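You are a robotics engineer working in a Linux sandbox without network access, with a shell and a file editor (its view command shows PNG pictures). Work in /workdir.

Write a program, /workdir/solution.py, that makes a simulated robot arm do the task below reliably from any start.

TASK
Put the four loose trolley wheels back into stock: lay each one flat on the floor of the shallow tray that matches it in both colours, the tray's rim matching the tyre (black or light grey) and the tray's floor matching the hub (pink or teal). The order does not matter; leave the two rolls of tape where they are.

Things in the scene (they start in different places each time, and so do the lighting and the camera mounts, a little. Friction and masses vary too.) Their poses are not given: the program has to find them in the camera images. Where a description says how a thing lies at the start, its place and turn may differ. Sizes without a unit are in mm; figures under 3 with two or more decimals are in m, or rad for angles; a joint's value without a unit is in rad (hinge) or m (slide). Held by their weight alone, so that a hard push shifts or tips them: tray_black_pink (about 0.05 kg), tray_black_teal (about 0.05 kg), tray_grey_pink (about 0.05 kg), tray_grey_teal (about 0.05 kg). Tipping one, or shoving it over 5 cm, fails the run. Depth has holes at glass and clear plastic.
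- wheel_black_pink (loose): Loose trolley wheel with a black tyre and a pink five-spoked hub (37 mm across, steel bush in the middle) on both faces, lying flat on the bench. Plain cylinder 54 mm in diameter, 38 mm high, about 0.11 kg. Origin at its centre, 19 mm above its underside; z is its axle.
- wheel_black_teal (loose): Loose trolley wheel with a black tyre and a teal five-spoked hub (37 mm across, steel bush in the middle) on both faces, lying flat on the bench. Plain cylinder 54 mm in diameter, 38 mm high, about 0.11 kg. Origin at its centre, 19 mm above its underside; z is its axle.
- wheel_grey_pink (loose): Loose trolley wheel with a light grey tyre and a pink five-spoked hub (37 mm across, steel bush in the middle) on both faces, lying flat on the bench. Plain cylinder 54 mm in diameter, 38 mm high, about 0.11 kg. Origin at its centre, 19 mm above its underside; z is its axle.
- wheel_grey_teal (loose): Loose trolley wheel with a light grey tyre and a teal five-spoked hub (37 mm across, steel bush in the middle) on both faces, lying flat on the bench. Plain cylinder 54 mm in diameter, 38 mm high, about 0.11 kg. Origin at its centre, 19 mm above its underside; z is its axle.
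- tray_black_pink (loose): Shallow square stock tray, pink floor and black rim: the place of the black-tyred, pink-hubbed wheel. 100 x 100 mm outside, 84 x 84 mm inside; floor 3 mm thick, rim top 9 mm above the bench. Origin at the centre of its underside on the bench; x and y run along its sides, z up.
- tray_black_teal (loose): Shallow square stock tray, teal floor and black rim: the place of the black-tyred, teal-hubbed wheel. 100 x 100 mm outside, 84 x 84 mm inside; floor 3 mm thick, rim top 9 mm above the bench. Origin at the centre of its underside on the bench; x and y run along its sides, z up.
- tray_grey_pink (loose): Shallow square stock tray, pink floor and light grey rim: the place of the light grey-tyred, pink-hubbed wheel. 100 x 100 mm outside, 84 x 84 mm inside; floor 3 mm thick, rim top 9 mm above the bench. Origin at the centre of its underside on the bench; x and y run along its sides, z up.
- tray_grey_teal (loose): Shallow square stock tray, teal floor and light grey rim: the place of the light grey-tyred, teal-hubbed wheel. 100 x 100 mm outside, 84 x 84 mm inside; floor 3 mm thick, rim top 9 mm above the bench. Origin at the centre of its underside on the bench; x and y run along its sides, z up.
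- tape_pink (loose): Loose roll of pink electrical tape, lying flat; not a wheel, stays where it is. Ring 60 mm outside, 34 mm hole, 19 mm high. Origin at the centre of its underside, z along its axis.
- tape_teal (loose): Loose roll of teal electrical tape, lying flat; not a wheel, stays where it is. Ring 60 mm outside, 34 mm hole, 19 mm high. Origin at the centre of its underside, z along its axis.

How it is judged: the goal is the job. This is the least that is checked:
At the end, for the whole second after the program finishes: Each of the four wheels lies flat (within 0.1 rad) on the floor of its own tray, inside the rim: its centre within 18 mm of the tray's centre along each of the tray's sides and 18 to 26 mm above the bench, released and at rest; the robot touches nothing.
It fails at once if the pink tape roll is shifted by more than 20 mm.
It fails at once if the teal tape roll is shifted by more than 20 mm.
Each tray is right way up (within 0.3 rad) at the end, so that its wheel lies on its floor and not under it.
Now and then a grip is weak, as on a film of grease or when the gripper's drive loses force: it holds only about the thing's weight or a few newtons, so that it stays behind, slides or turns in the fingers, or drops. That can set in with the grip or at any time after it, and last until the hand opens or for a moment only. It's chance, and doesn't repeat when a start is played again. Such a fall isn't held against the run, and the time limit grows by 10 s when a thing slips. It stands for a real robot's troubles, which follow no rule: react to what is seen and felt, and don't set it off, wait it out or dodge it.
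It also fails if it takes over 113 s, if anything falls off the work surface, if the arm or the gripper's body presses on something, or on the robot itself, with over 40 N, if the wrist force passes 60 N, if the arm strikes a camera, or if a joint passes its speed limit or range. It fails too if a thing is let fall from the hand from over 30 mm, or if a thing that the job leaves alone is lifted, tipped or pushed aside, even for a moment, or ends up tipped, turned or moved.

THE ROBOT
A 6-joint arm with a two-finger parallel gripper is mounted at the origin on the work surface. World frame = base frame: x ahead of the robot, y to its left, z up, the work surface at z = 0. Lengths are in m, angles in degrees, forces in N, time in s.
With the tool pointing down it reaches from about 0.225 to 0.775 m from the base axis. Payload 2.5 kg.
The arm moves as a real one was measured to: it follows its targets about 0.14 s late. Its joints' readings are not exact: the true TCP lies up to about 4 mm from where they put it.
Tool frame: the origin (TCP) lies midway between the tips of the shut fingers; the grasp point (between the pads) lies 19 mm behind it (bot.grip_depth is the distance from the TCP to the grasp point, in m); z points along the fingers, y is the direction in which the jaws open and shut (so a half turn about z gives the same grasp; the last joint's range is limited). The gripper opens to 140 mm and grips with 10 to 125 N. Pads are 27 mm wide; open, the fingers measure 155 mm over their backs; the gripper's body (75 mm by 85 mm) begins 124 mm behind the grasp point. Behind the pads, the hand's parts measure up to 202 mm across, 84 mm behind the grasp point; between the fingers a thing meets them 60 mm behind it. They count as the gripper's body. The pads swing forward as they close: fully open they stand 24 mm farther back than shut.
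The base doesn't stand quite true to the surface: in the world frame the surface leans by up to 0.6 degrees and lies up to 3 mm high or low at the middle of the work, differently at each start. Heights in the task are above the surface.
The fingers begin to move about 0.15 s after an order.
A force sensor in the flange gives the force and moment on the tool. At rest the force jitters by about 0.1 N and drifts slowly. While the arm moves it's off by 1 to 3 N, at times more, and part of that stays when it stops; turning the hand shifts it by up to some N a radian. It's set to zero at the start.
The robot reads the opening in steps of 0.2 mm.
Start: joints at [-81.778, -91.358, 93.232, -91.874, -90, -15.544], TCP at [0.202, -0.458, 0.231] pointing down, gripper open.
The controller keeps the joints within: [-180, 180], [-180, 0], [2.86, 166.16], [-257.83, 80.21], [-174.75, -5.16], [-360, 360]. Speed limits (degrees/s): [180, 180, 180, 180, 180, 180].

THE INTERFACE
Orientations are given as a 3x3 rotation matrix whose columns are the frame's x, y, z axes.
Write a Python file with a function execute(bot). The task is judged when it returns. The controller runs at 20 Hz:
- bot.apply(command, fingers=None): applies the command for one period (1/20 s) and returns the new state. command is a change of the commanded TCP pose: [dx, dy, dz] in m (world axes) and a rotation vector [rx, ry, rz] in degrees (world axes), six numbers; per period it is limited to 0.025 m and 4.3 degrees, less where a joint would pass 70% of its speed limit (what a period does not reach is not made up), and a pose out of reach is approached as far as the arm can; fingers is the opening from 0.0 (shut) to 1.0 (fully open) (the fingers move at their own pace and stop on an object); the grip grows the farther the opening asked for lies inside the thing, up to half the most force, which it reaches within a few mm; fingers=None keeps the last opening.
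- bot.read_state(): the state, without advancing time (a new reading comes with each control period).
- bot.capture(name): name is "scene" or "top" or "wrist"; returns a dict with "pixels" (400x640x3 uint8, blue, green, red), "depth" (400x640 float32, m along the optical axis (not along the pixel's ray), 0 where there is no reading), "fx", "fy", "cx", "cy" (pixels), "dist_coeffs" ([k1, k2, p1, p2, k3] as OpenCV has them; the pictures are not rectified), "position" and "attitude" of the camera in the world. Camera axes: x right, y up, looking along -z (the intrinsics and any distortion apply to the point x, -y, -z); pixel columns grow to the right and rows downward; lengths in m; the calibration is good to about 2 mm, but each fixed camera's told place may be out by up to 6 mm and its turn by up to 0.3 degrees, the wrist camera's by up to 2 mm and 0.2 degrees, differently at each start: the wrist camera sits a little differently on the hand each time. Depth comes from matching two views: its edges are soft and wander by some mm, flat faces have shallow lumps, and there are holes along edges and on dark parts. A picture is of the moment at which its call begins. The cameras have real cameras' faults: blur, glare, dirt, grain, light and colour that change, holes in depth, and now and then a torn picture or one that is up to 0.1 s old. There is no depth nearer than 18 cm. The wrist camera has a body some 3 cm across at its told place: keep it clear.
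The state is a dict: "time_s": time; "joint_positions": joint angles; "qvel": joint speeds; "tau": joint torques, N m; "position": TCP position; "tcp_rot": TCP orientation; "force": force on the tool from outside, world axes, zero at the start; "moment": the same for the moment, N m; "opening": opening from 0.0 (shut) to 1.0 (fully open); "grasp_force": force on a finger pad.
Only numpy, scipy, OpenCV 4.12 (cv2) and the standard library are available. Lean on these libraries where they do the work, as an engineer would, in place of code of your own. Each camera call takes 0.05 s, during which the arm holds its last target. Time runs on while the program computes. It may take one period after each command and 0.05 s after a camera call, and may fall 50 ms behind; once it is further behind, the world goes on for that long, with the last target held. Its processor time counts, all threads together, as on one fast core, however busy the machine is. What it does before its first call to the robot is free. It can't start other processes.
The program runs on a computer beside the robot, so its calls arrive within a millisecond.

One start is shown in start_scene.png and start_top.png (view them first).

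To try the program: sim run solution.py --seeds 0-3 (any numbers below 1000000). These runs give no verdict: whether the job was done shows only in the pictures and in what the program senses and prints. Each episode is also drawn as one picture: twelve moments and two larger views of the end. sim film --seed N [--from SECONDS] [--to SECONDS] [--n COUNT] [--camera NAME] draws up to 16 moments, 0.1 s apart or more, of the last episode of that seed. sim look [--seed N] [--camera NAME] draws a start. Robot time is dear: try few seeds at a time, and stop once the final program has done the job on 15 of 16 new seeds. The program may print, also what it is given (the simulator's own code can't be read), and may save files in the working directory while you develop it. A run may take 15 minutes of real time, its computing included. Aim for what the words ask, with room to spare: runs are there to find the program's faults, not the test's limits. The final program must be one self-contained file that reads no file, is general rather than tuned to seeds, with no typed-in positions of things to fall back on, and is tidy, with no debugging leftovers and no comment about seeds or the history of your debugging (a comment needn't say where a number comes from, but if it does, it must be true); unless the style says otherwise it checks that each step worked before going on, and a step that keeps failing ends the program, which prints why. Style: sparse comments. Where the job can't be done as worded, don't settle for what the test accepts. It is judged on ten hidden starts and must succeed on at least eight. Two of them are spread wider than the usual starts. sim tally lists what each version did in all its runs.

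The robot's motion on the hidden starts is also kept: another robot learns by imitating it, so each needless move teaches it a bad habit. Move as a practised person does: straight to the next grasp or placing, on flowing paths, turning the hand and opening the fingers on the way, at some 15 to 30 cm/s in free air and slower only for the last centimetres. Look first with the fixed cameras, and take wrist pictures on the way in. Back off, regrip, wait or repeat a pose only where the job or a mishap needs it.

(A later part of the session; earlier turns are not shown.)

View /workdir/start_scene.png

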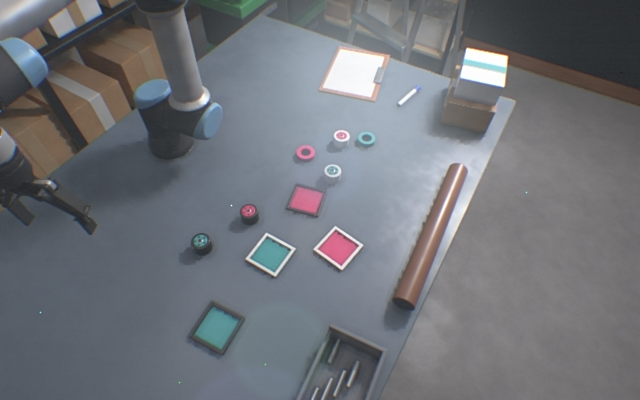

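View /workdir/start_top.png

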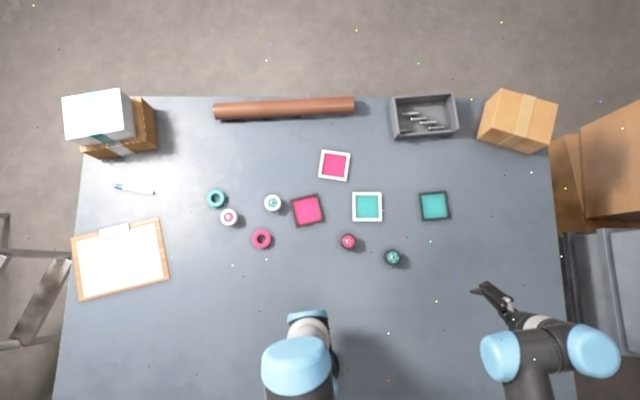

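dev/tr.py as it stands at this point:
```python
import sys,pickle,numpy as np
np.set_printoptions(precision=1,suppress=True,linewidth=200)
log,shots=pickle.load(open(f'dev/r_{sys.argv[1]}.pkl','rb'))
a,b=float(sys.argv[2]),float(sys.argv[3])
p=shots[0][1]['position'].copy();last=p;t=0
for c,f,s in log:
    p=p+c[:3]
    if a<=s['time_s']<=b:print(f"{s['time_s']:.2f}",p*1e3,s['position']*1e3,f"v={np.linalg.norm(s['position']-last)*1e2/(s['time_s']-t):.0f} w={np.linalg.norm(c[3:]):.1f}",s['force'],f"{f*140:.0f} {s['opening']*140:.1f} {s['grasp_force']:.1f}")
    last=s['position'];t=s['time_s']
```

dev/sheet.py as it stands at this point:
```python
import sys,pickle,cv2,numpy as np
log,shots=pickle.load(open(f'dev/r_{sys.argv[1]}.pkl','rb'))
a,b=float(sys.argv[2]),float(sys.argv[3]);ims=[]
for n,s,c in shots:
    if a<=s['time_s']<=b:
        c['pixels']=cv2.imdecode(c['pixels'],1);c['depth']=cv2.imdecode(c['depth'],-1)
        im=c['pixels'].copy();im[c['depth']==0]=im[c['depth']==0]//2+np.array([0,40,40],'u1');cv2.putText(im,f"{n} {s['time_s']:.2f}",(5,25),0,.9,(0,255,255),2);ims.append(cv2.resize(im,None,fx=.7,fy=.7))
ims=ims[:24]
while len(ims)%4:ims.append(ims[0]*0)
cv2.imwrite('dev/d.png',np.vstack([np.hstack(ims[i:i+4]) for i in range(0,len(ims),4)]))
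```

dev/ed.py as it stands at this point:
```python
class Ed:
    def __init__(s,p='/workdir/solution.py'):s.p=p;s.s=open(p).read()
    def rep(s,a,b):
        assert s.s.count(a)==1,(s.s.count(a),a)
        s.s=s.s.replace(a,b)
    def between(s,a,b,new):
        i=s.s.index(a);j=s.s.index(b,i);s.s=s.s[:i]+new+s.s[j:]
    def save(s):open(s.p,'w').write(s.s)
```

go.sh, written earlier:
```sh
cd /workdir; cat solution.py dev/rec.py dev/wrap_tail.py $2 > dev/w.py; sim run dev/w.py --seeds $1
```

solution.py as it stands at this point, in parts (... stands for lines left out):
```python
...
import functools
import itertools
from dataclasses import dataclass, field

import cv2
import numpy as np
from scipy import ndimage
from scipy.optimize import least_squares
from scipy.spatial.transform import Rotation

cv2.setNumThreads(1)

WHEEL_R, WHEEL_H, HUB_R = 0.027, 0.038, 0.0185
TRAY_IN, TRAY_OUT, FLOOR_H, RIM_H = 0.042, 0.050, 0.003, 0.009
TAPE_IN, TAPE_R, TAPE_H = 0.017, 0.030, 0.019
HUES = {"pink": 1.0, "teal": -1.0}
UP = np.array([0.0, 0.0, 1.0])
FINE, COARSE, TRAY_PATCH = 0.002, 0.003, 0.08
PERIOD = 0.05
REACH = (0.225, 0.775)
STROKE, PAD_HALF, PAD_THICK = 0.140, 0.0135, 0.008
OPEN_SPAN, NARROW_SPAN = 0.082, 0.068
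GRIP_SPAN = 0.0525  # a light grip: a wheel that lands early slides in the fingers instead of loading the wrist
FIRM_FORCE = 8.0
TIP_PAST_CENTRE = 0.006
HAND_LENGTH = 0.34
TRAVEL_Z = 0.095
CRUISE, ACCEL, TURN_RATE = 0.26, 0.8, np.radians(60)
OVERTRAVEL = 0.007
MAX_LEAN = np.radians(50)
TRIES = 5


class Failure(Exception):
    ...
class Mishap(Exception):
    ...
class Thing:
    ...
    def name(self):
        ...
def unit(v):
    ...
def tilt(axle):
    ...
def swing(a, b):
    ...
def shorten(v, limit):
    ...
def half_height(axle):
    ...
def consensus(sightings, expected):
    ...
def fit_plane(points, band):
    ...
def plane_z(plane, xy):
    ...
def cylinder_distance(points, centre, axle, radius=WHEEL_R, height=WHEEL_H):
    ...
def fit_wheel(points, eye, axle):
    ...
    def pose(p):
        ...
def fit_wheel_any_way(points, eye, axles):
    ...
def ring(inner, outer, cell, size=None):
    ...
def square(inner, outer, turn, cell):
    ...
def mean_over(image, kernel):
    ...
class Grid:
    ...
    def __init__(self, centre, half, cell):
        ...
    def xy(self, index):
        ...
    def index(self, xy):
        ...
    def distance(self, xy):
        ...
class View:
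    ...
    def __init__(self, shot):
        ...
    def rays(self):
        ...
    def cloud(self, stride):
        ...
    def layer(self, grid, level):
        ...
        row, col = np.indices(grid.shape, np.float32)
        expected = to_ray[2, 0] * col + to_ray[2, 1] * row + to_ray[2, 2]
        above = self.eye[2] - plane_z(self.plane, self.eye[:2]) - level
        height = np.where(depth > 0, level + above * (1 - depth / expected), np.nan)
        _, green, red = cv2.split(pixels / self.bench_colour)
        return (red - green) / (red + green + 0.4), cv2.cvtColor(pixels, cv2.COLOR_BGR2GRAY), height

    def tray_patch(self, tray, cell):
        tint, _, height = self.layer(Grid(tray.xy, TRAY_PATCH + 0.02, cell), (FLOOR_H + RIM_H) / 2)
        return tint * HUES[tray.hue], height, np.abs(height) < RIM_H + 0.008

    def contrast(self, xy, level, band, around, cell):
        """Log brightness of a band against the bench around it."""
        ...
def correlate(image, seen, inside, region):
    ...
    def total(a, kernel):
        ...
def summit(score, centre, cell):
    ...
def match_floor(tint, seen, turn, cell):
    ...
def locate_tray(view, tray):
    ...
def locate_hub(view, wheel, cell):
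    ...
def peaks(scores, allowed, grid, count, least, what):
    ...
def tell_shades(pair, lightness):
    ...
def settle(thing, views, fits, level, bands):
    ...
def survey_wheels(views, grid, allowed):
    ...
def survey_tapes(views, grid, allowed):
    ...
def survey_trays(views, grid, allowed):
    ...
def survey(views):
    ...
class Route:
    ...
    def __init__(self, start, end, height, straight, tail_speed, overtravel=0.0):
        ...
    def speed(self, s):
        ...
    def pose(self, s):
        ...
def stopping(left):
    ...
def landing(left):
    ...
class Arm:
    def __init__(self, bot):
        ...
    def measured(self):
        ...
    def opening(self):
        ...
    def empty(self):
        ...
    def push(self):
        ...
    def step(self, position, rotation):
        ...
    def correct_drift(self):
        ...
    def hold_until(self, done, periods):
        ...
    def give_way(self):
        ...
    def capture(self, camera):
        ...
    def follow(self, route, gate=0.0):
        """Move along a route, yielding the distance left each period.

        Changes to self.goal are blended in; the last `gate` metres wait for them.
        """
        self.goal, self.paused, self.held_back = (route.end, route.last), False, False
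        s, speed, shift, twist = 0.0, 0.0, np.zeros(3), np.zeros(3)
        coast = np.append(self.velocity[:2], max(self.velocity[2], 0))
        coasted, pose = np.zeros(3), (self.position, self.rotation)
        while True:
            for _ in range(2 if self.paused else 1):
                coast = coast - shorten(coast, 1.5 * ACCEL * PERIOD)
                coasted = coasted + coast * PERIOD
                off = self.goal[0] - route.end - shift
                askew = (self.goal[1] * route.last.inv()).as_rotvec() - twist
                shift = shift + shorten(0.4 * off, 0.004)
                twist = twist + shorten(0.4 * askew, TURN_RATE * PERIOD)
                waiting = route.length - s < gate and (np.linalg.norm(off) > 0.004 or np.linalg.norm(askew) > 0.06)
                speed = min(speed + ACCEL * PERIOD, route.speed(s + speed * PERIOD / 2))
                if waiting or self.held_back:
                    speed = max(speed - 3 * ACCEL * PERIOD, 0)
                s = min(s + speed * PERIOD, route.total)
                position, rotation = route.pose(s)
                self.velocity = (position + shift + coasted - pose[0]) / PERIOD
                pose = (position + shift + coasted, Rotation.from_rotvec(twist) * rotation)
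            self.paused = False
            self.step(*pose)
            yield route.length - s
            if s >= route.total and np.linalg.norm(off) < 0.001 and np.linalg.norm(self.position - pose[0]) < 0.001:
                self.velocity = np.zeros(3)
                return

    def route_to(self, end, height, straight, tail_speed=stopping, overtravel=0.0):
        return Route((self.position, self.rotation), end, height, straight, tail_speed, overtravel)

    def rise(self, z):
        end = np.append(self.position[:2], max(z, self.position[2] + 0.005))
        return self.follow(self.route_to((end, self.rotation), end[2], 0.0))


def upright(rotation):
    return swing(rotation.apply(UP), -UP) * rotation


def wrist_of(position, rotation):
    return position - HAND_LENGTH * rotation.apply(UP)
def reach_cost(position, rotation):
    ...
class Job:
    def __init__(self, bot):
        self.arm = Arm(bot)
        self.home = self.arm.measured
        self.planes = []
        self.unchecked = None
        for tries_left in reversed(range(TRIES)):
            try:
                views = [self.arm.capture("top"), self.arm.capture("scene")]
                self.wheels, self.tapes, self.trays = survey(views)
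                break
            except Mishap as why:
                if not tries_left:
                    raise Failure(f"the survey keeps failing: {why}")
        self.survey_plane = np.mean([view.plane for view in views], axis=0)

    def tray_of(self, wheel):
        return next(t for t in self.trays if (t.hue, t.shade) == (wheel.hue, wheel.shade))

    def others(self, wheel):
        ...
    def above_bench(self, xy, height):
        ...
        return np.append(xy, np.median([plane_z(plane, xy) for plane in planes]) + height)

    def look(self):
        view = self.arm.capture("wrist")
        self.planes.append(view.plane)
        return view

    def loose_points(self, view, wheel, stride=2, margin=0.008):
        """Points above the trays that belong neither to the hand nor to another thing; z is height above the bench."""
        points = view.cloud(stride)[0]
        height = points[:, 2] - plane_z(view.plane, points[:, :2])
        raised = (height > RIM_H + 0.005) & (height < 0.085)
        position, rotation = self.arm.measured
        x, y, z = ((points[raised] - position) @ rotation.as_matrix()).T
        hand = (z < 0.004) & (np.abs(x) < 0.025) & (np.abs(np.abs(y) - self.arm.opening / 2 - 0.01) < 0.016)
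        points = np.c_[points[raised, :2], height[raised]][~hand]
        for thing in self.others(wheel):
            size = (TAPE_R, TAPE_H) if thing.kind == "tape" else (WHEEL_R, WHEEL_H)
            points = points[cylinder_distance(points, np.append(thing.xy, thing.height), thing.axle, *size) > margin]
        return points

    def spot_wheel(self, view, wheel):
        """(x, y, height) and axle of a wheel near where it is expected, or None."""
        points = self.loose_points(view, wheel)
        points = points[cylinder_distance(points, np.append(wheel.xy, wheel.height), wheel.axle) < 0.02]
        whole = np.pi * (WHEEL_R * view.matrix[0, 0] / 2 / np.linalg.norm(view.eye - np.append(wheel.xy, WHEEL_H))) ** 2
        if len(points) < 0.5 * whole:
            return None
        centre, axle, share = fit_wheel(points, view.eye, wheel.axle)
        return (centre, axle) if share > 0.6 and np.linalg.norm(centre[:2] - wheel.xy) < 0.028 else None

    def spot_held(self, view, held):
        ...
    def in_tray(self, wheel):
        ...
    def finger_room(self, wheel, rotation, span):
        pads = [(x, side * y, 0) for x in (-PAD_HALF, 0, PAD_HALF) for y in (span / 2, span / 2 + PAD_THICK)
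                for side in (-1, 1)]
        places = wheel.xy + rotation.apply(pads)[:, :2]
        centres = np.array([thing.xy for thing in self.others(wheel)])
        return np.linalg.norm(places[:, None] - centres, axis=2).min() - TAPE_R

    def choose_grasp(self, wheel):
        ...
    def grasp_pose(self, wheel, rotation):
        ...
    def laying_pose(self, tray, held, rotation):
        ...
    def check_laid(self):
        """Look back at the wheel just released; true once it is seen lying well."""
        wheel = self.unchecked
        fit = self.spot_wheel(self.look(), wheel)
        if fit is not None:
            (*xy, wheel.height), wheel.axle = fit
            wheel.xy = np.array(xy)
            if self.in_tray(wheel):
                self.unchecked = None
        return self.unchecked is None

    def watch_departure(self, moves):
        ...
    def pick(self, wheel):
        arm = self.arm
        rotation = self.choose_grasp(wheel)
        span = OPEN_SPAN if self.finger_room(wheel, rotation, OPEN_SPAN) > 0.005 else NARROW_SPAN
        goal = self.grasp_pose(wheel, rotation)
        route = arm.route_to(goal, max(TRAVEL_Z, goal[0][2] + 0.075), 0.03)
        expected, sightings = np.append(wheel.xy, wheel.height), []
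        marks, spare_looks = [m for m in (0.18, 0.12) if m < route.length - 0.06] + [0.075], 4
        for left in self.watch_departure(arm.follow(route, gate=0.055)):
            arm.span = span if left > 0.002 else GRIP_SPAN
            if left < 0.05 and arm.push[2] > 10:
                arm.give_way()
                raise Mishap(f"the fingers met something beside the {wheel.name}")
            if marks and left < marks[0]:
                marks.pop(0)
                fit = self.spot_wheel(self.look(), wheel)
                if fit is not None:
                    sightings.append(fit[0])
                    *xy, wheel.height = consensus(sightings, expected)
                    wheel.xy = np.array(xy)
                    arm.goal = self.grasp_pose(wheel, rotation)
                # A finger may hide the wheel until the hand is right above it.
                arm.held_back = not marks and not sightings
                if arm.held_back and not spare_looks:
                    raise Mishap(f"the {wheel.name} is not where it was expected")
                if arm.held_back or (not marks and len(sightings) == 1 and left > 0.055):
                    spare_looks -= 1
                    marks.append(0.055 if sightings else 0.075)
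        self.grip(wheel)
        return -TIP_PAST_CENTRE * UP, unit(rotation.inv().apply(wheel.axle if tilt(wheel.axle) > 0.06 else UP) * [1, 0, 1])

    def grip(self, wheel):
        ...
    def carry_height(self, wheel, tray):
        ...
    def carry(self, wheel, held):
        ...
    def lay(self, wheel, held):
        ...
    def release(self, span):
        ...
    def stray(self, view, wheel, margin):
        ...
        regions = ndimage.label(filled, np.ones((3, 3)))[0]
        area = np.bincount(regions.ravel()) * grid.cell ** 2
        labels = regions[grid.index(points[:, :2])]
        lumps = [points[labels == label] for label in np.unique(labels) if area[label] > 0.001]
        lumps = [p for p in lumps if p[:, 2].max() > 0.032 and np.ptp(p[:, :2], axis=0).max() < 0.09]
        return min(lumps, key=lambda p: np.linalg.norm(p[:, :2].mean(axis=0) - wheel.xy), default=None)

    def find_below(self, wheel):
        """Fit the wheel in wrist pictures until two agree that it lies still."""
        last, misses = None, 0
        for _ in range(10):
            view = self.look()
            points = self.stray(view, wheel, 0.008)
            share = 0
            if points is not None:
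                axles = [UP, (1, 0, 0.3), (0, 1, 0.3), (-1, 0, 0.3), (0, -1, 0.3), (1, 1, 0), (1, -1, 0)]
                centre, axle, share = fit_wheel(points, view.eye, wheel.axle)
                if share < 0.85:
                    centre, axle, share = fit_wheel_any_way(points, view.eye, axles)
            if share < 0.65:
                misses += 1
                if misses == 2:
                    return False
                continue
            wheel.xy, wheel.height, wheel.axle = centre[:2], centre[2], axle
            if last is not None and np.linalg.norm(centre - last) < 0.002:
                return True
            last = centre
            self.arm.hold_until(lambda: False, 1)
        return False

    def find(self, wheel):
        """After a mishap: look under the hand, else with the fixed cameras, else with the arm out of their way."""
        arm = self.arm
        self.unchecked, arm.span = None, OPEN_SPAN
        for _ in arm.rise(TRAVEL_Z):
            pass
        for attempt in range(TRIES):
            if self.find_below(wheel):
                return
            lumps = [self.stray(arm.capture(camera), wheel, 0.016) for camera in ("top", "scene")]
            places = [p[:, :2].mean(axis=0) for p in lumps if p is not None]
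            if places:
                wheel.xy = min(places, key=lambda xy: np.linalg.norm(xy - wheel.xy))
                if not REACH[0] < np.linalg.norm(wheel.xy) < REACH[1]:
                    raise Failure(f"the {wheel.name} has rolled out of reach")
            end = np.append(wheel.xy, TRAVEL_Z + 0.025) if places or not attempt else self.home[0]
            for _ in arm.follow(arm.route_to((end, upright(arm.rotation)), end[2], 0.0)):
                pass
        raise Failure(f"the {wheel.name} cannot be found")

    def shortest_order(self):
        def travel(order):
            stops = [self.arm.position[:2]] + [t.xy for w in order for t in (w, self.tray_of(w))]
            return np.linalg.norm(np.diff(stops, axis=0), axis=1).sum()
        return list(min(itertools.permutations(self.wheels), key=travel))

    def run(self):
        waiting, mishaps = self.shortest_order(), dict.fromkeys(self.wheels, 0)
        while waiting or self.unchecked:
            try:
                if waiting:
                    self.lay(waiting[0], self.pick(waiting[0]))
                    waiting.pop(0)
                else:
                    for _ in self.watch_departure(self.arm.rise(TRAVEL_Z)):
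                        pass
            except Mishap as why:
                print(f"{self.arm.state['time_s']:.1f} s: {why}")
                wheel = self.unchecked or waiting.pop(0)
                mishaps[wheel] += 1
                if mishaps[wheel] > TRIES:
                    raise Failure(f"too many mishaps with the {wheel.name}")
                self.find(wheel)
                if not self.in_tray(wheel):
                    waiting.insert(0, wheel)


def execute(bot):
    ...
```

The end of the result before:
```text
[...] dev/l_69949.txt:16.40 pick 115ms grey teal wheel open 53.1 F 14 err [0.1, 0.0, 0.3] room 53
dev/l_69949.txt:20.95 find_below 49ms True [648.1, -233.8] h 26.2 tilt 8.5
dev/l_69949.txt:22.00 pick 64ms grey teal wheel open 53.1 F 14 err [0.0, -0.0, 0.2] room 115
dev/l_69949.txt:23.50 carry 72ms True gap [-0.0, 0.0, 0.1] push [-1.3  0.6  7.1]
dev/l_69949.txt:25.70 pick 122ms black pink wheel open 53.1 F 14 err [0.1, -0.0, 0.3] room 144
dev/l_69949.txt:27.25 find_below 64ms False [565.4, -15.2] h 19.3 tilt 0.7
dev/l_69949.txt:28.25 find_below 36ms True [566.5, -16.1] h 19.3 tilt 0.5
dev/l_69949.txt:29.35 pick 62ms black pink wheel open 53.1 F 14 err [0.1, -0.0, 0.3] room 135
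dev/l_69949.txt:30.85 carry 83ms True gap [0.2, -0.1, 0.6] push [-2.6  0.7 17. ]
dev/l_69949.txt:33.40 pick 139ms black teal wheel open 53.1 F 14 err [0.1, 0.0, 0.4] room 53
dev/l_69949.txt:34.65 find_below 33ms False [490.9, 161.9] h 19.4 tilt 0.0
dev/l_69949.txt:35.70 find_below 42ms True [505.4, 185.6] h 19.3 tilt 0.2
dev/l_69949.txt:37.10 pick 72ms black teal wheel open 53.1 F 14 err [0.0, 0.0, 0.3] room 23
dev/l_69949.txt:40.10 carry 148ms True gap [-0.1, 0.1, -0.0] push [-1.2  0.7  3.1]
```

```bash
cd /workdir; awk '$1=="tray"||($1>21&&$1<32.5)' dev/l_34452.txt | sed -n 4,60p; python3 dev/tr.py 34452 23.3 24.9 | cut -c1-130;python3 dev/tr.py 34452 30.3 31.8; python3 dev/sheet.py 34452 21 36
```

View /workdir/dev/d.png

```text
21.40 find_below 33ms True [399.0, 315.0] h 26.3 tilt 8.9
21.60 spot_wheel 7ms black teal wheel [398.2, 314.5, 26.3] d=[-0.8, -0.5] tilt 9.1
21.75 spot_wheel 8ms black teal wheel [398.6, 314.9, 26.3] d=[0.4, 0.3] tilt 8.7
22.45 pick 68ms black teal wheel open 53.1 F 14 err [0.2, -0.8, 1.4] room 88
23.00 spot_held 4ms [-0.5, -0.0, -4.4] tilt 0.4
     tray [404.0, 286.4] d=[2.0, -6.0] 0.84
24.50 carry 83ms True gap [0.1, -0.8, -4.8] push [-0.2 -0.1 -0.2]
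25.05 spot_wheel 8ms black teal wheel [406.3, 285.7, 22.4] d=[2.2, 0.1] tilt 0.5
25.05 check_laid 18ms True
25.30 spot_wheel 8ms grey pink wheel None
25.50 spot_wheel 8ms grey pink wheel [347.4, 436.4, 19.2] d=[-0.6, -2.4] tilt 0.2
25.70 spot_wheel 7ms grey pink wheel [348.1, 436.9, 19.3] d=[0.7, 0.5] tilt 0.5
26.45 pick 120ms grey pink wheel open 53.1 F 14 err [0.1, -0.8, 1.4] room 116
27.75 find_below 55ms True [398.6, 427.7] h 20.4 tilt 4.5
28.25 spot_wheel 8ms grey pink wheel [397.0, 427.7, 19.7] d=[-1.6, 0.0] tilt 3.1
28.35 spot_wheel 4ms grey pink wheel [397.0, 427.3, 19.2] d=[0.0, -0.4] tilt 0.5
29.05 pick 72ms grey pink wheel open 53.3 F 17 err [0.2, -0.8, 1.4] room 101
29.60 spot_held 4ms [-1.6, -0.0, -3.3] tilt 3.2
     tray [593.6, 376.1] d=[4.0, 0.0] 0.83
29.90 spot_held 4ms [-1.6, -0.0, -3.4] tilt 3.5
     tray [591.6, 374.1] d=[-2.0, -2.0] 0.87
30.15 spot_held 4ms [-1.5, -0.0, -3.3] tilt 3.7
     tray [591.6, 374.1] d=[0.0, -2.0] 0.84
31.50 carry 136ms True gap [0.1, -0.8, -4.8] push [-0.6 -0.2  0.8]
32.05 spot_wheel 8ms grey pink wheel [593.5, 373.5, 22.3] d=[1.8, 0.2] tilt 0.5
32.05 check_laid 15ms True
32.40 spot_wheel 12ms grey teal wheel [599.4, 170.2, 19.2] d=[4.2, -3.5] tilt 0.1
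     tray [392.3, -246.0] d=[6.0, -4.0] 0.78
     tray [390.3, -246.0] d=[-2.0, 0.0] 0.79
     tray [390.3, -244.0] d=[0.0, 2.0] 0.79
23.30 [406.1 286.3  37.3] [403.6 287.5  49.2] v=6 w=0.0 [ 0.1 -0.  -0.1] 52 53.3 12.5
23.35 [406.2 286.2  34.4] [403.8 286.6  45.9] v=7 w=0.0 [-0.1 -0.8 -0.3] 52 53.3 12.5
23.40 [406.2 286.1  31.9] [403.9 286.   42.6] v=7 w=0.0 [-0.   0.1 -0.6] 52 53.3 12.5
23.45 [406.2 286.   29.8] [404.  285.6  39.5] v=6 w=0.0 [-0.2 -0.1 -0.6] 52 53.3 12.5
23.50 [406.2 286.   28. ] [404.  285.4  36.9] v=5 w=0.0 [-0.1  0.7 -0.6] 52 53.3 12.5
23.55 [406.2 286.   26.5] [404.  285.3  34.5] v=5 w=0.0 [ 0.4 -0.  -0.4] 52 53.3 12.5
23.60 [406.2 286.   25.2] [404.1 285.2  32.5] v=4 w=0.0 [ 0.2  0.4 -0.6] 52 53.3 12.5
23.65 [406.2 286.   24. ] [404.1 285.2  30.8] v=4 w=0.0 [-0.2  0.1 -0.6] 52 53.3 12.5
23.70 [406.2 286.   23. ] [404.1 285.1  29.3] v=3 w=0.0 [ 0.4  0.9 -1.1] 52 53.3 12.5
23.75 [406.2 286.   22.1] [404.1 285.1  28. ] v=3 w=0.0 [ 0.3  0.2 -0.8] 52 53.3 12.5
23.80 [406.2 286.   21.3] [404.1 285.1  26.8] v=2 w=0.0 [ 0.   0.6 -0.7] 52 53.3 12.5
23.85 [406.2 286.   20.6] [404.1 285.1  25.9] v=2 w=0.0 [-0.3  0.5 -0.3] 52 53.3 12.5
23.90 [406.2 286.   20. ] [404.1 285.1  25. ] v=2 w=0.0 [ 0.1  0.3 -0.4] 52 53.3 12.5
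23.95 [406.2 286.   19.4] [404.1 285.1  24.2] v=1 w=0.0 [-0.2 -0.1 -0.7] 52 53.3 12.5
24.00 [406.2 286.   18.8] [404.1 285.1  23.6] v=1 w=0.0 [-0.2  0.4 -0.4] 52 53.3 12.5
24.05 [406.2 286.   18.2] [404.1 285.1  22.9] v=1 w=0.0 [-0.4 -0.3 -0.6] 52 53.3 12.5
24.10 [406.2 286.   17.6] [404.1 285.1  22.3] v=1 w=0.0 [-0.4 -0.4  2. ] 52 53.3 12.1
24.15 [406.2 286.   17. ] [404.2 285.2  21.8] v=1 w=0.0 [-0.8 -0.3  1.9] 52 53.3 12.3
24.20 [406.2 286.   16.4] [404.2 285.2  21.2] v=1 w=0.0 [-0.9  0.1  1.6] 52 53.3 12.5
24.25 [406.2 286.   15.8] [404.2 285.2  20.6] v=1 w=0.0 [-0.6  0.1  1.9] 52 53.3 12.6
24.30 [406.2 286.   15.2] [404.2 285.2  20. ] v=1 w=0.0 [-0.4 -0.2  1.9] 52 53.3 12.5
24.35 [406.2 286.   14.6] [404.2 285.2  19.4] v=1 w=0.0 [-0.8 -0.   2. ] 52 53.3 12.5
24.40 [406.2 286.   14. ] [404.2 285.2  18.8] v=1 w=0.0 [-0.6  0.   1.9] 52 53.3 12.5
24.45 [406.2 286.   13.4] [404.2 285.2  18.2] v=1 w=0.0 [-0.2  0.3  2.2] 52 53.3 12.5
24.50 [406.2 286.   13.4] [404.2 285.2  17.6] v=1 w=0.0 [-0.7 -0.1  1.7] 52 53.3 12.5
24.55 [406.3 285.2  15.5] [404.2 285.2  17.2] v=1 w=0.0 [0.1 0.2 1. ] 52 53.3 12.5
24.60 [406.3 285.2  15.5] [404.1 284.9  17.3] v=1 w=0.0 [-0.3  0.1 -0.7] 82 53.3 12.4
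24.65 [406.3 285.2  15.5] [404.1 284.7  17.8] v=1 w=0.0 [-0.   0.2 -0.1] 82 53.3 12.4
24.70 [406.3 285.2  15.5] [404.2 284.5  18.2] v=1 w=0.0 [-0.4  0.2 -0.1] 82 53.3 12.4
24.75 [406.3 285.2  15.5] [404.3 284.4  18.5] v=1 w=0.0 [0.1 0.1 0.2] 82 63.2 0.0
24.80 [406.3 285.2  17.5] [404.3 284.4  18.6] v=0 w=0.0 [-0.1  0.5  0.3] 82 75.7 0.0
24.85 [406.3 285.2  21.5] [404.2 284.3  19.1] v=1 w=0.0 [-0.1  0.3 -0.3] 82 81.7 0.0
24.90 [406.3 285.2  27.5] [404.1 284.3  20.8] v=3 w=0.0 [-0.1  0.1 -1.4] 82 81.9 0.0
30.30 [594. 373.  40.] [585.6 375.2  53.8] v=11 w=0.0 [ 0.6  0.7 -0.1] 52 53.1 15.2
30.35 [594.  372.8  37.2] [588.5 373.9  49.7] v=10 w=0.0 [ 0.5 -0.4 -1.2] 52 53.1 15.2
30.40 [594.  372.7  34.7] [590.2 372.9  45.8] v=9 w=0.0 [-0.4  0.7 -1.4] 52 53.1 15.2
30.45 [594.  372.7  32.6] [591.  372.3  42.4] v=7 w=0.0 [ 0.4  0.1 -1.1] 52 53.1 15.2
30.50 [594.  372.6  30.9] [591.4 372.   39.6] v=6 w=0.0 [ 0.1 -0.  -0.3] 52 53.1 15.2
30.55 [594.  372.6  29.3] [591.6 371.9  37.2] v=5 w=0.0 [ 0.1  0.2 -1.5] 52 53.1 15.2
30.60 [594.  372.6  28. ] [591.7 371.8  35.2] v=4 w=0.0 [-0.   0.3 -1.1] 52 53.1 15.2
30.65 [594.  372.6  26.9] [591.8 371.8  33.5] v=3 w=0.0 [-0.2  0.3 -1.3] 52 53.1 15.2
30.70 [594.  372.6  25.9] [591.8 371.7  32. ] v=3 w=0.0 [-0.2  0.6 -0.2] 52 53.1 15.2
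30.75 [594.  372.6  25. ] [591.8 371.7  30.8] v=3 w=0.0 [ 0.   0.  -0.8] 52 53.1 15.2
30.80 [594.  372.6  24.2] [591.8 371.7  29.7] v=2 w=0.0 [-0.1 -0.2 -0.2] 52 53.1 15.2
30.85 [594.  372.6  23.6] [591.8 371.7  28.7] v=2 w=0.0 [-0.2 -0.   0.1] 52 53.1 15.2
30.90 [594.  372.6  23. ] [591.9 371.7  27.8] v=2 w=0.0 [-0.2  0.2 -0.6] 52 53.1 15.2
30.95 [594.  372.6  22.4] [591.9 371.7  27.1] v=1 w=0.0 [-0.2  0.5 -0.5] 52 53.1 15.2
31.00 [594.  372.6  21.8] [591.9 371.7  26.4] v=1 w=0.0 [-0.4  0.5  0. ] 52 53.1 15.2
31.05 [594.  372.6  21.2] [591.9 371.7  25.8] v=1 w=0.0 [-0.5  0.4 -0.3] 52 53.1 15.2
31.10 [594.  372.6  20.6] [591.9 371.7  25.2] v=1 w=0.0 [ 0.1  0.8 -0.5] 52 53.1 15.2
31.15 [594.  372.6  20. ] [591.9 371.7  24.6] v=1 w=0.0 [ 0.1  0.1 -0.1] 52 53.1 15.2
31.20 [594.  372.6  19.4] [591.9 371.7  24. ] v=1 w=0.0 [-0.1  0.4 -0.1] 52 53.1 15.1
31.25 [594.  372.6  18.8] [591.9 371.7  23.5] v=1 w=0.0 [-0.9 -0.1  2.2] 52 53.1 15.3
31.30 [594.  372.6  18.2] [592.  371.8  23. ] v=1 w=0.0 [-0.9  0.4  1.8] 52 53.1 15.4
31.35 [594.  372.6  17.6] [592.  371.8  22.4] v=1 w=0.0 [-0.4  0.2  2.3] 52 53.1 15.6
31.40 [594.  372.6  17. ] [592.  371.8  21.8] v=1 w=0.0 [-0.7 -0.1  2.1] 52 53.1 15.9
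31.45 [594.  372.6  16.4] [592.  371.8  21.3] v=1 w=0.0 [-0.9  0.2  1.9] 52 53.1 16.1
31.50 [594.  372.6  16.3] [592.  371.8  20.7] v=1 w=0.0 [-1.   0.1  1.7] 52 53.1 16.3
31.55 [594.1 371.8  18.6] [592.  371.8  20.2] v=1 w=0.0 [-0.6  0.3  1.6] 52 53.1 14.9
31.60 [594.1 371.8  18.6] [591.9 371.5  20.3] v=1 w=0.0 [-0.2  0.1 -1.5] 82 53.1 14.6
31.65 [594.1 371.8  18.6] [591.9 371.3  20.8] v=1 w=0.0 [-0.3  0.5 -0.3] 82 53.1 14.6
31.70 [594.1 371.8  18.6] [592.  371.1  21.2] v=1 w=0.0 [-0.3  0.6 -1. ] 82 53.1 14.6
31.75 [594.1 371.8  18.6] [592.1 371.   21.5] v=1 w=0.0 [0.2 0.2 0.1] 82 63.0 0.0
31.80 [594.1 371.8  20.6] [592.1 371.   21.7] v=0 w=0.0 [ 0.1 -0.1 -0.1] 82 75.5 0.0
```

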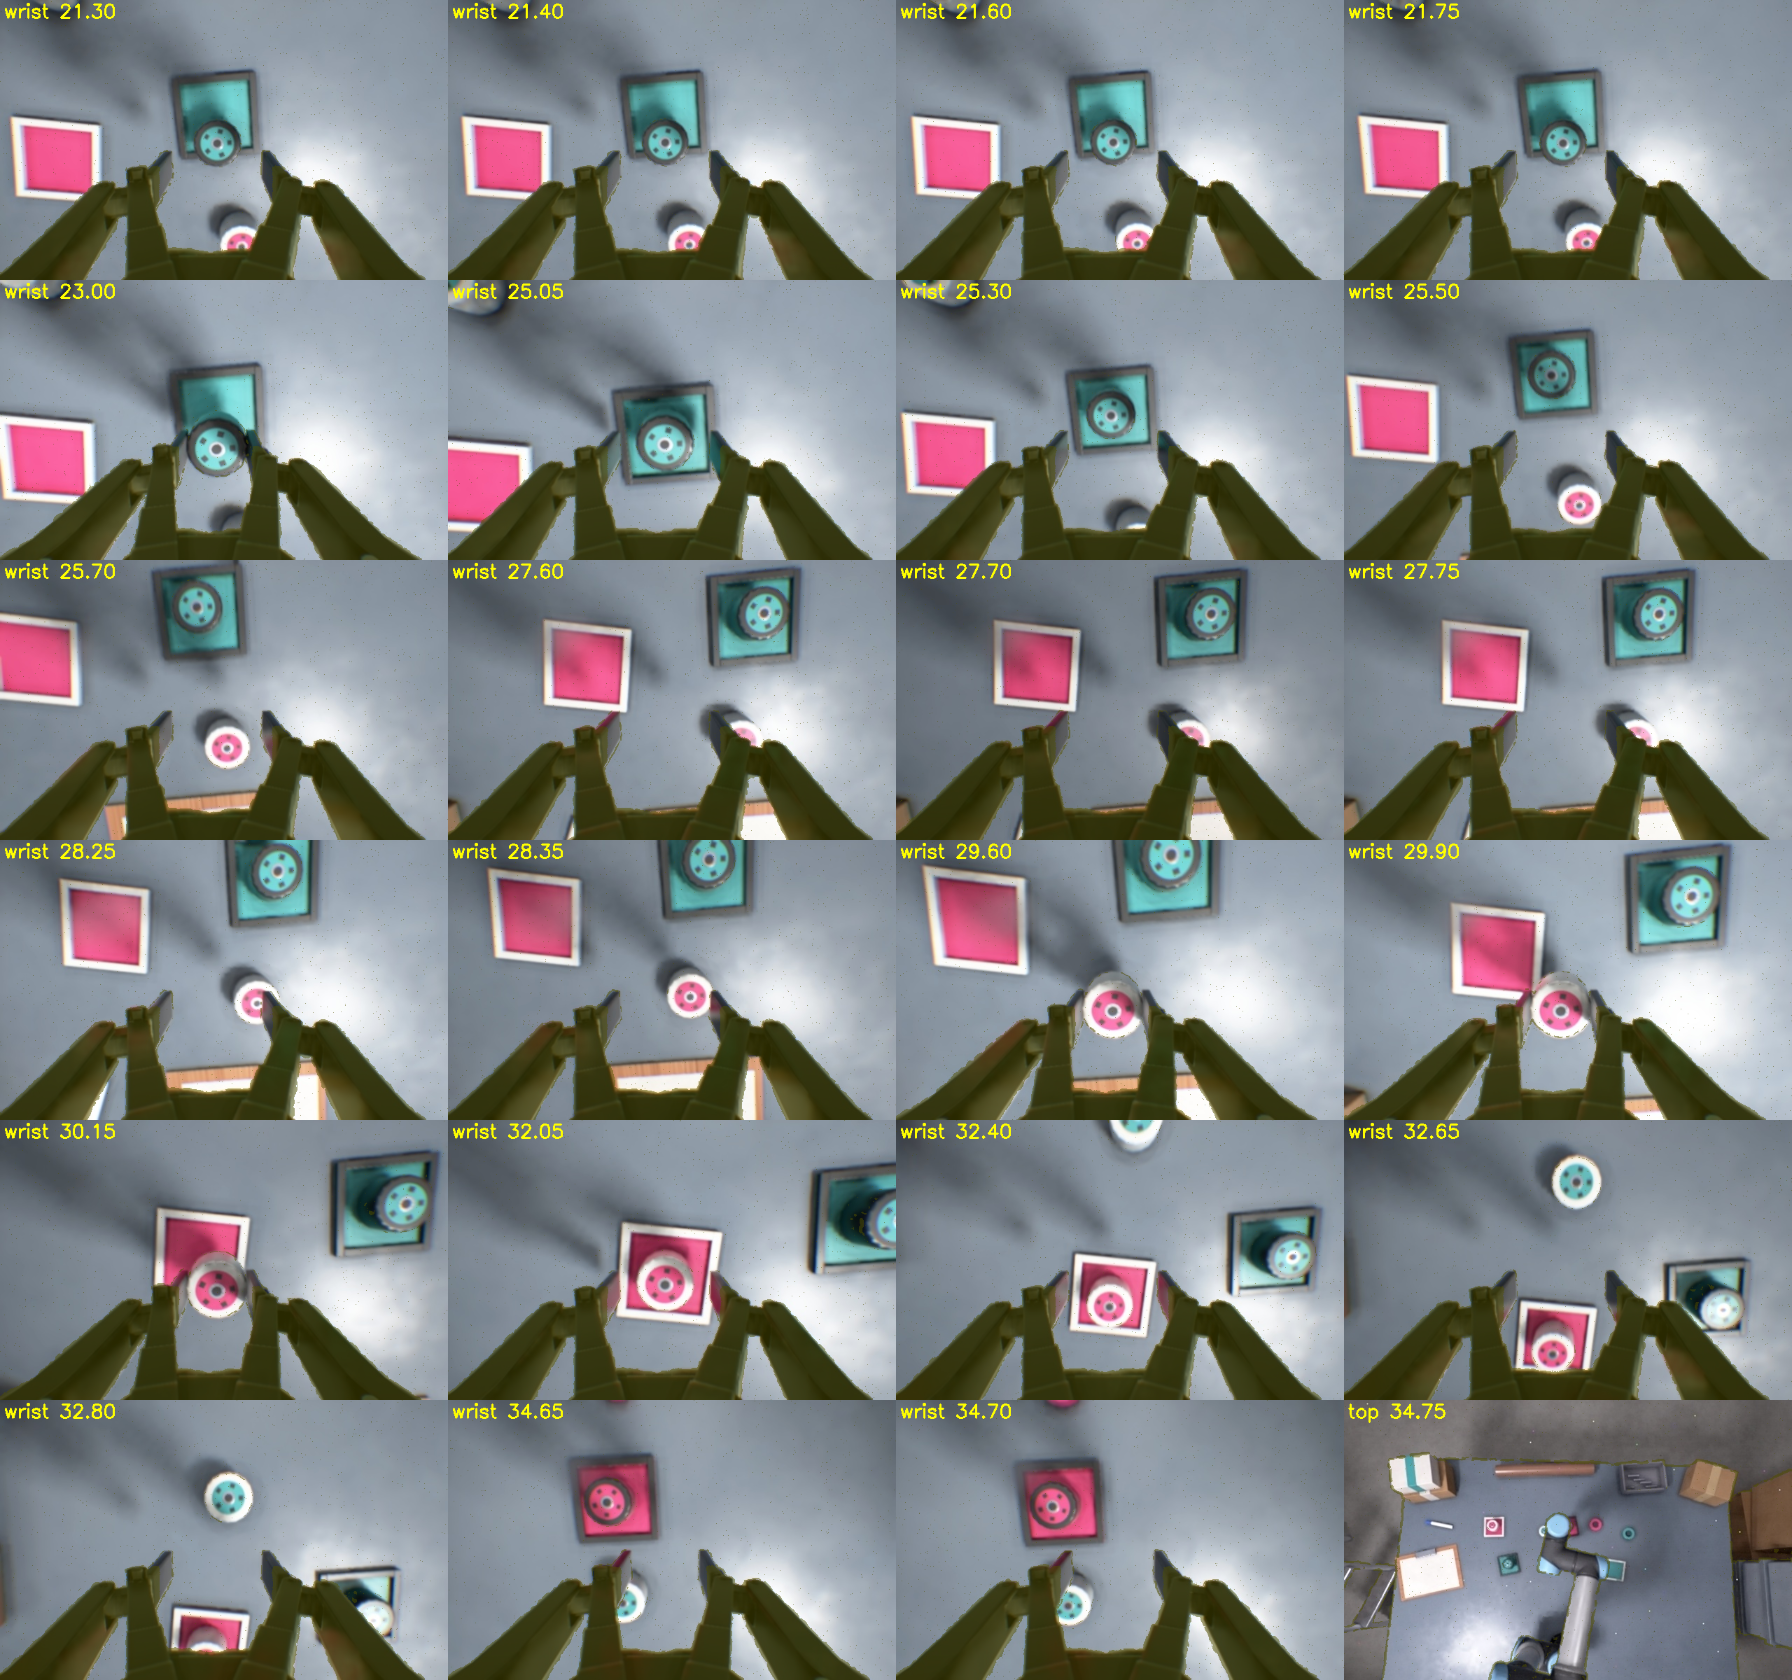

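```bash
cd /workdir; python3 - <<'E'
import sys;sys.path.insert(0,'dev')
from ed import Ed
e=Ed()
e.rep('''        whole = np.pi * (WHEEL_R * view.matrix[0, 0] / 2 / np.linalg.norm(view.eye - np.append(wheel.xy, WHEEL_H))) ** 2
        if len(points) < 0.5 * whole:
''','''        if len(points) < 0.5 * view.face_points(wheel.xy):
''')
e.rep("    def tray_patch(",'''    def face_points(self, xy):
        """About how many points of the finest cloud an unhidden wheel gives."""
        return np.pi * (WHEEL_R * self.matrix[0, 0] / 2 / np.linalg.norm(self.eye - np.append(xy, WHEEL_H))) ** 2

    def tray_patch(''')
e.rep("def loose_points(self, view, wheel, stride=2, margin=0.008):","def loose_points(self, view, wheel, margin=0.008):")
e.rep("points = view.cloud(stride)[0]","points = view.cloud(2)[0]")
e.rep('''                if fit is not None:
                    sightings.append(fit[0])
''','''                if fit is not None and abs(fit[1] @ wheel.axle) > np.cos(np.radians(15)):
                    sightings.append(fit[0])
''')
e.between("    def find_below","    def shortest_order",'''    def find_below(self, wheel):
        """Fit the wheel in wrist pictures until two agree that it lies still; None if it is not in view."""
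        last = None
        for _ in range(8):
            view = self.look()
            points = self.stray(view, wheel, 0.008)
            if points is None:
                return None
            wheel.xy = points[:, :2].mean(axis=0)
            if len(points) < 0.8 * view.face_points(wheel.xy):
                return False
            centre, axle, share = fit_wheel(points, view.eye, wheel.axle)
            if share < 0.85:
                axles = [UP, (1, 0, 0.3), (0, 1, 0.3), (-1, 0, 0.3), (0, -1, 0.3), (1, 1, 0), (1, -1, 0)]
                centre, axle, share = fit_wheel_any_way(points, view.eye, axles)
            if share > 0.6:
                wheel.xy, wheel.height, wheel.axle = centre[:2], centre[2], axle
                if last is not None and np.linalg.norm(centre - last) < 0.002:
                    return True
                last = centre
            self.arm.step(self.arm.position, self.arm.rotation)
        return False

    def find(self, wheel):
        """After a mishap: look under the hand, else with the fixed cameras, else with the arm out of their way."""
        arm = self.arm
        self.unchecked, arm.span = None, OPEN_SPAN
        finish(arm.rise(max(TRAVEL_Z, wheel.height + 0.075)))
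        for attempt in range(2 * TRIES):
            found = self.find_below(wheel)
            if found:
                return
            if found is None:
                lumps = [self.stray(arm.capture(camera), wheel, 0.016) for camera in ("top", "scene")]
                places = [p[:, :2].mean(axis=0) for p in lumps if p is not None]
                if not places and attempt % 3 == 1:
                    finish(arm.follow(arm.route_to((self.home, upright(arm.rotation)), self.home[2], 0.0)))
                    continue
                wheel.xy = min(places, key=lambda xy: np.linalg.norm(xy - wheel.xy), default=wheel.xy)
            if not REACH[0] < np.linalg.norm(wheel.xy) < REACH[1]:
                raise Failure(f"the {wheel.name} has rolled out of reach")
            above = np.append(wheel.xy, TRAVEL_Z + 0.025)
            finish(arm.follow(arm.route_to((above, upright(arm.rotation)), above[2], 0.0)))
        raise Failure(f"the {wheel.name} cannot be found")

''')
e.rep("self.home = self.arm.measured\n","self.home = self.arm.position\n")
e.rep('''                    for _ in self.watch_departure(self.arm.rise(TRAVEL_Z)):
                        pass
''','''                    finish(self.watch_departure(self.arm.rise(TRAVEL_Z)))
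''')
e.rep("def upright(",'''def finish(moves):
    for _ in moves:
        pass


def upright(''')
e.rep('''        end = np.append(self.position[:2], max(z, self.position[2] + 0.005))
''','''        """Up from the present target, making good the distance that braking takes."""
        braking = self.velocity[:2] * np.linalg.norm(self.velocity[:2]) / (2 * BRAKE)
        end = np.append(self.position[:2] - braking, max(z, self.position[2] + 0.005))
''')
e.rep("shorten(coast, 1.5 * ACCEL * PERIOD)","shorten(coast, BRAKE * PERIOD)")
e.rep("CRUISE, ACCEL, TURN_RATE = 0.26, 0.8,","CRUISE, ACCEL, BRAKE, TURN_RATE = 0.26, 0.8, 1.2,")
e.rep('''        centres = np.array([thing.xy for thing in self.others(wheel)])
        return np.linalg.norm(places[:, None] - centres, axis=2).min() - TAPE_R
''','''        return min(cdist(places, [thing.xy for thing in self.others(wheel)]).min() - TAPE_R,
                   self.clutter.query(places, distance_upper_bound=0.05)[0].min())
''')
e.rep("from scipy.spatial.transform","from scipy.spatial import KDTree\nfrom scipy.spatial.distance import cdist\nfrom scipy.spatial.transform")
e.rep('''        self.survey_plane = np.mean([view.plane for view in views], axis=0)
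''','''        self.survey_plane = np.mean([view.plane for view in views], axis=0)
        points = views[0].cloud(2)[0]
        places = points[np.abs(points[:, 2] - plane_z(views[0].plane, points[:, :2]) - 0.06) < 0.035, :2]
        self.clutter = KDTree(places[cdist(places, [t.xy for t in self.wheels + self.tapes]).min(axis=1) > 0.05])
''')
e.save()
E
cat > dev/e4.py <<'E'

_pk=peaks;_ts=tell_shades;OUT=[]
def peaks(scores,allowed,grid,count,least,what):
    f=_pk(scores,allowed,grid,count+1,-1,what);sc=(np.mean(scores,0)+np.max(scores,0))/2*allowed
    OUT.append(f"{what.replace(' ','_')} {sc[grid.index(f[-2])]:.2f}/{sc[grid.index(f[-1])]:.2f}")
    return _pk(scores,allowed,grid,count,least,what)
def tell_shades(p,l):
    OUT.append(f"L{min(l):.2f},{max(l):.2f}");_ts(p,l)
def run(self):
    P=np.array([t.xy for t in self.wheels+self.trays]);W=np.array([t.xy for t in self.wheels+self.tapes]);D=cdist(W,W)+np.eye(6)
    print(*OUT,f"r {np.hypot(*P.T).min():.2f}-{np.hypot(*P.T).max():.2f} x {P[:,0].min():.2f} y {abs(P[:,1]).max():.2f} gap {D.min():.3f} clut {self.clutter.query(W[:4])[0].min():.2f}")
    raise Failure('look only')
Job.run=run
E
bash dev/go.sh 100-129 dev/e4.py | grep -E "wheels |Stopped: the|Error"; rm dev/l_*; mkdir -p dev/looks; mv dev/r_* dev/looks
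```

```text
    wheels 0.77/0.12 L-0.38,0.55 L-0.39,0.51 pink_tape 0.63/0.16 teal_tape 0.74/0.18 pink_trays 0.98/0.65 L-0.29,0.58 teal_trays 0.87/0.53 L-0.30,0.49 r 0.44-0.72 x 0.44 y 0.48 gap 0.126 clut 0.16
    wheels 0.81/0.29 L-0.32,0.55 L-0.29,0.43 pink_tape 0.67/0.17 teal_tape 0.72/0.15 pink_trays 0.99/0.64 L-0.38,0.56 teal_trays 0.90/0.54 L-0.39,0.50 r 0.43-0.71 x 0.40 y 0.31 gap 0.090 clut 0.16
    wheels 0.81/0.15 L-0.37,0.45 L-0.32,0.38 pink_tape 0.67/0.18 teal_tape 0.62/0.16 pink_trays 0.97/0.64 L-0.39,0.53 teal_trays 0.72/0.55 L-0.41,0.45 r 0.43-0.72 x 0.37 y 0.41 gap 0.144 clut 0.18
    wheels 0.72/0.16 L-0.35,0.47 L-0.33,0.46 pink_tape 0.55/0.16 teal_tape 0.52/0.17 pink_trays 0.96/0.61 L-0.41,0.44 teal_trays 0.85/0.53 L-0.29,0.44 r 0.48-0.71 x 0.38 y 0.43 gap 0.146 clut 0.24
    wheels 0.73/0.07 L-0.36,0.50 L-0.36,0.56 pink_tape 0.83/0.23 teal_tape 0.76/0.19 pink_trays 0.99/0.62 L-0.48,0.61 teal_trays 0.91/0.52 L-0.34,0.54 r 0.44-0.70 x 0.42 y 0.41 gap 0.107 clut 0.25
    wheels 0.74/0.28 L-0.34,0.41 L-0.24,0.49 pink_tape 0.55/0.16 teal_tape 0.59/0.22 pink_trays 0.97/0.67 L-0.34,0.49 teal_trays 0.86/0.52 L-0.31,0.55 r 0.53-0.71 x 0.35 y 0.45 gap 0.098 clut 0.21
    wheels 0.78/0.21 L-0.28,0.26 L-0.18,0.48 pink_tape 0.77/0.20 teal_tape 0.82/0.17 pink_trays 0.85/0.60 L-0.39,0.50 teal_trays 0.90/0.47 L-0.21,0.55 r 0.45-0.70 x 0.42 y 0.41 gap 0.088 clut 0.26
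    wheels 0.79/0.10 L-0.35,0.43 L-0.31,0.59 pink_tape 0.76/0.15 teal_tape 0.65/0.15 pink_trays 0.99/0.63 L-0.39,0.60 teal_trays 0.88/0.53 L-0.37,0.60 r 0.51-0.72 x 0.36 y 0.41 gap 0.088 clut 0.23
    wheels 0.85/0.14 L-0.33,0.58 L-0.34,0.52 pink_tape 0.69/0.22 teal_tape 0.81/0.18 pink_trays 0.98/0.65 L-0.31,0.48 teal_trays 0.88/0.55 L-0.38,0.47 r 0.46-0.71 x 0.35 y 0.42 gap 0.160 clut 0.16
    wheels 0.73/0.18 L-0.37,0.37 L-0.35,0.51 pink_tape 0.69/0.20 teal_tape 0.62/0.21 pink_trays 0.96/0.67 L-0.34,0.49 teal_trays 0.86/0.57 L-0.39,0.51 r 0.47-0.71 x 0.37 y 0.42 gap 0.086 clut 0.16
    wheels 0.72/0.15 L-0.24,0.36 L-0.28,0.44 pink_tape 0.51/0.19 teal_tape 0.64/0.18 pink_trays 0.95/0.67 L-0.40,0.49 teal_trays 0.86/0.55 L-0.45,0.42 r 0.43-0.69 x 0.41 y 0.46 gap 0.089 clut 0.21
    wheels 0.80/0.20 L-0.39,0.62 L-0.30,0.41 pink_tape 0.77/0.18 teal_tape 0.68/0.17 pink_trays 0.97/0.63 L-0.33,0.64 teal_trays 0.88/0.55 L-0.42,0.62 r 0.42-0.65 x 0.30 y 0.50 gap 0.111 clut 0.19
    wheels 0.79/0.29 L-0.32,0.56 L-0.29,0.49 pink_tape 0.69/0.17 teal_tape 0.70/0.16 pink_trays 0.98/0.66 L-0.39,0.50 teal_trays 0.89/0.52 L-0.36,0.53 r 0.47-0.70 x 0.32 y 0.41 gap 0.209 clut 0.15
    wheels 0.83/0.14 L-0.31,0.44 L-0.35,0.55 pink_tape 0.71/0.20 teal_tape 0.76/0.18 pink_trays 0.98/0.65 L-0.37,0.55 teal_trays 0.87/0.54 L-0.36,0.61 r 0.46-0.69 x 0.36 y 0.43 gap 0.111 clut 0.23
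    wheels 0.83/0.14 L-0.34,0.61 L-0.37,0.57 pink_tape 0.76/0.20 teal_tape 0.64/0.24 pink_trays 0.97/0.66 L-0.44,0.56 teal_trays 0.85/0.55 L-0.36,0.50 r 0.49-0.68 x 0.46 y 0.42 gap 0.110 clut 0.21
    wheels 0.69/0.20 L-0.27,0.54 L-0.37,0.47 pink_tape 0.71/0.17 teal_tape 0.72/0.18 pink_trays 0.98/0.63 L-0.32,0.45 teal_trays 0.86/0.49 L-0.34,0.45 r 0.43-0.65 x 0.35 y 0.41 gap 0.112 clut 0.23
    wheels 0.83/0.09 L-0.20,0.25 L-0.17,0.39 pink_tape 0.68/0.18 teal_tape 0.46/0.14 pink_trays 0.94/0.55 L-0.24,0.41 teal_trays 0.81/0.44 L-0.21,0.42 r 0.44-0.71 x 0.30 y 0.47 gap 0.145 clut 0.16
    wheels 0.84/0.12 L-0.39,0.52 L-0.31,0.53 pink_tape 0.68/0.17 teal_tape 0.70/0.17 pink_trays 0.99/0.70 L-0.46,0.46 teal_trays 0.89/0.57 L-0.43,0.53 r 0.45-0.65 x 0.40 y 0.40 gap 0.103 clut 0.27
    wheels 0.56/0.23 L-0.27,0.33 L-0.27,0.24 pink_tape 0.83/0.21 teal_tape 0.78/0.15 pink_trays 0.83/0.52 L-0.19,0.20 teal_trays 0.66/0.36 L-0.27,0.44 r 0.48-0.72 x 0.37 y 0.41 gap 0.141 clut 0.15
    wheels 0.73/0.11 L-0.25,0.51 L-0.30,0.47 pink_tape 0.74/0.19 teal_tape 0.74/0.23 pink_trays 0.98/0.63 L-0.30,0.51 teal_trays 0.87/0.54 L-0.34,0.43 r 0.44-0.68 x 0.39 y 0.49 gap 0.104 clut 0.17
    wheels 0.79/0.21 L-0.31,0.48 L-0.22,0.51 pink_tape 0.81/0.21 teal_tape 0.71/0.15 pink_trays 0.99/0.61 L-0.40,0.64 teal_trays 0.90/0.52 L-0.35,0.53 r 0.46-0.70 x 0.40 y 0.45 gap 0.172 clut 0.16
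    wheels 0.77/0.12 L-0.34,0.46 L-0.37,0.53 pink_tape 0.66/0.19 teal_tape 0.67/0.18 pink_trays 0.98/0.64 L-0.46,0.60 teal_trays 0.89/0.54 L-0.38,0.56 r 0.46-0.71 x 0.34 y 0.31 gap 0.083 clut 0.20
    wheels 0.80/0.15 L-0.36,0.47 L-0.25,0.38 pink_tape 0.62/0.17 teal_tape 0.74/0.16 pink_trays 0.98/0.63 L-0.41,0.42 teal_trays 0.88/0.51 L-0.36,0.48 r 0.42-0.67 x 0.32 y 0.33 gap 0.149 clut 0.18
    wheels 0.83/0.15 L-0.28,0.47 L-0.19,0.38 pink_tape 0.83/0.17 teal_tape 0.63/0.12 pink_trays 0.99/0.64 L-0.30,0.48 teal_trays 0.87/0.55 L-0.29,0.46 r 0.44-0.72 x 0.42 y 0.42 gap 0.138 clut 0.22
    wheels 0.65/0.16 L-0.37,0.35 L-0.34,0.58 pink_tape 0.63/0.20 teal_tape 0.64/0.19 pink_trays 0.95/0.61 L-0.43,0.53 teal_trays 0.86/0.60 L-0.41,0.59 r 0.44-0.72 x 0.38 y 0.45 gap 0.131 clut 0.25
    wheels 0.62/0.11 L-0.26,0.47 L-0.27,0.30 pink_tape 0.78/0.18 teal_tape 0.72/0.17 pink_trays 0.95/0.57 L-0.35,0.32 teal_trays 0.67/0.47 L-0.20,0.44 r 0.47-0.71 x 0.37 y 0.33 gap 0.173 clut 0.11
    wheels 0.70/0.16 L-0.39,0.52 L-0.34,0.48 pink_tape 0.76/0.16 teal_tape 0.71/0.17 pink_trays 0.96/0.64 L-0.43,0.50 teal_trays 0.86/0.52 L-0.34,0.47 r 0.49-0.71 x 0.36 y 0.44 gap 0.118 clut 0.23
    wheels 0.77/0.25 L-0.16,0.53 L-0.26,0.50 pink_tape 0.77/0.20 teal_tape 0.81/0.19 pink_trays 0.98/0.61 L-0.31,0.51 teal_trays 0.88/0.52 L-0.31,0.50 r 0.45-0.69 x 0.37 y 0.45 gap 0.092 clut 0.24
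    wheels 0.74/0.15 L-0.28,0.44 L-0.13,0.43 pink_tape 0.75/0.20 teal_tape 0.67/0.17 pink_trays 0.98/0.62 L-0.36,0.47 teal_trays 0.85/0.52 L-0.14,0.52 r 0.42-0.69 x 0.38 y 0.43 gap 0.119 clut 0.28
    wheels 0.74/0.09 L-0.27,0.54 L-0.26,0.58 pink_tape 0.76/0.17 teal_tape 0.73/0.19 pink_trays 0.99/0.60 L-0.40,0.58 teal_trays 0.89/0.54 L-0.39,0.57 r 0.45-0.67 x 0.35 y 0.43 gap 0.108 clut 0.25
```

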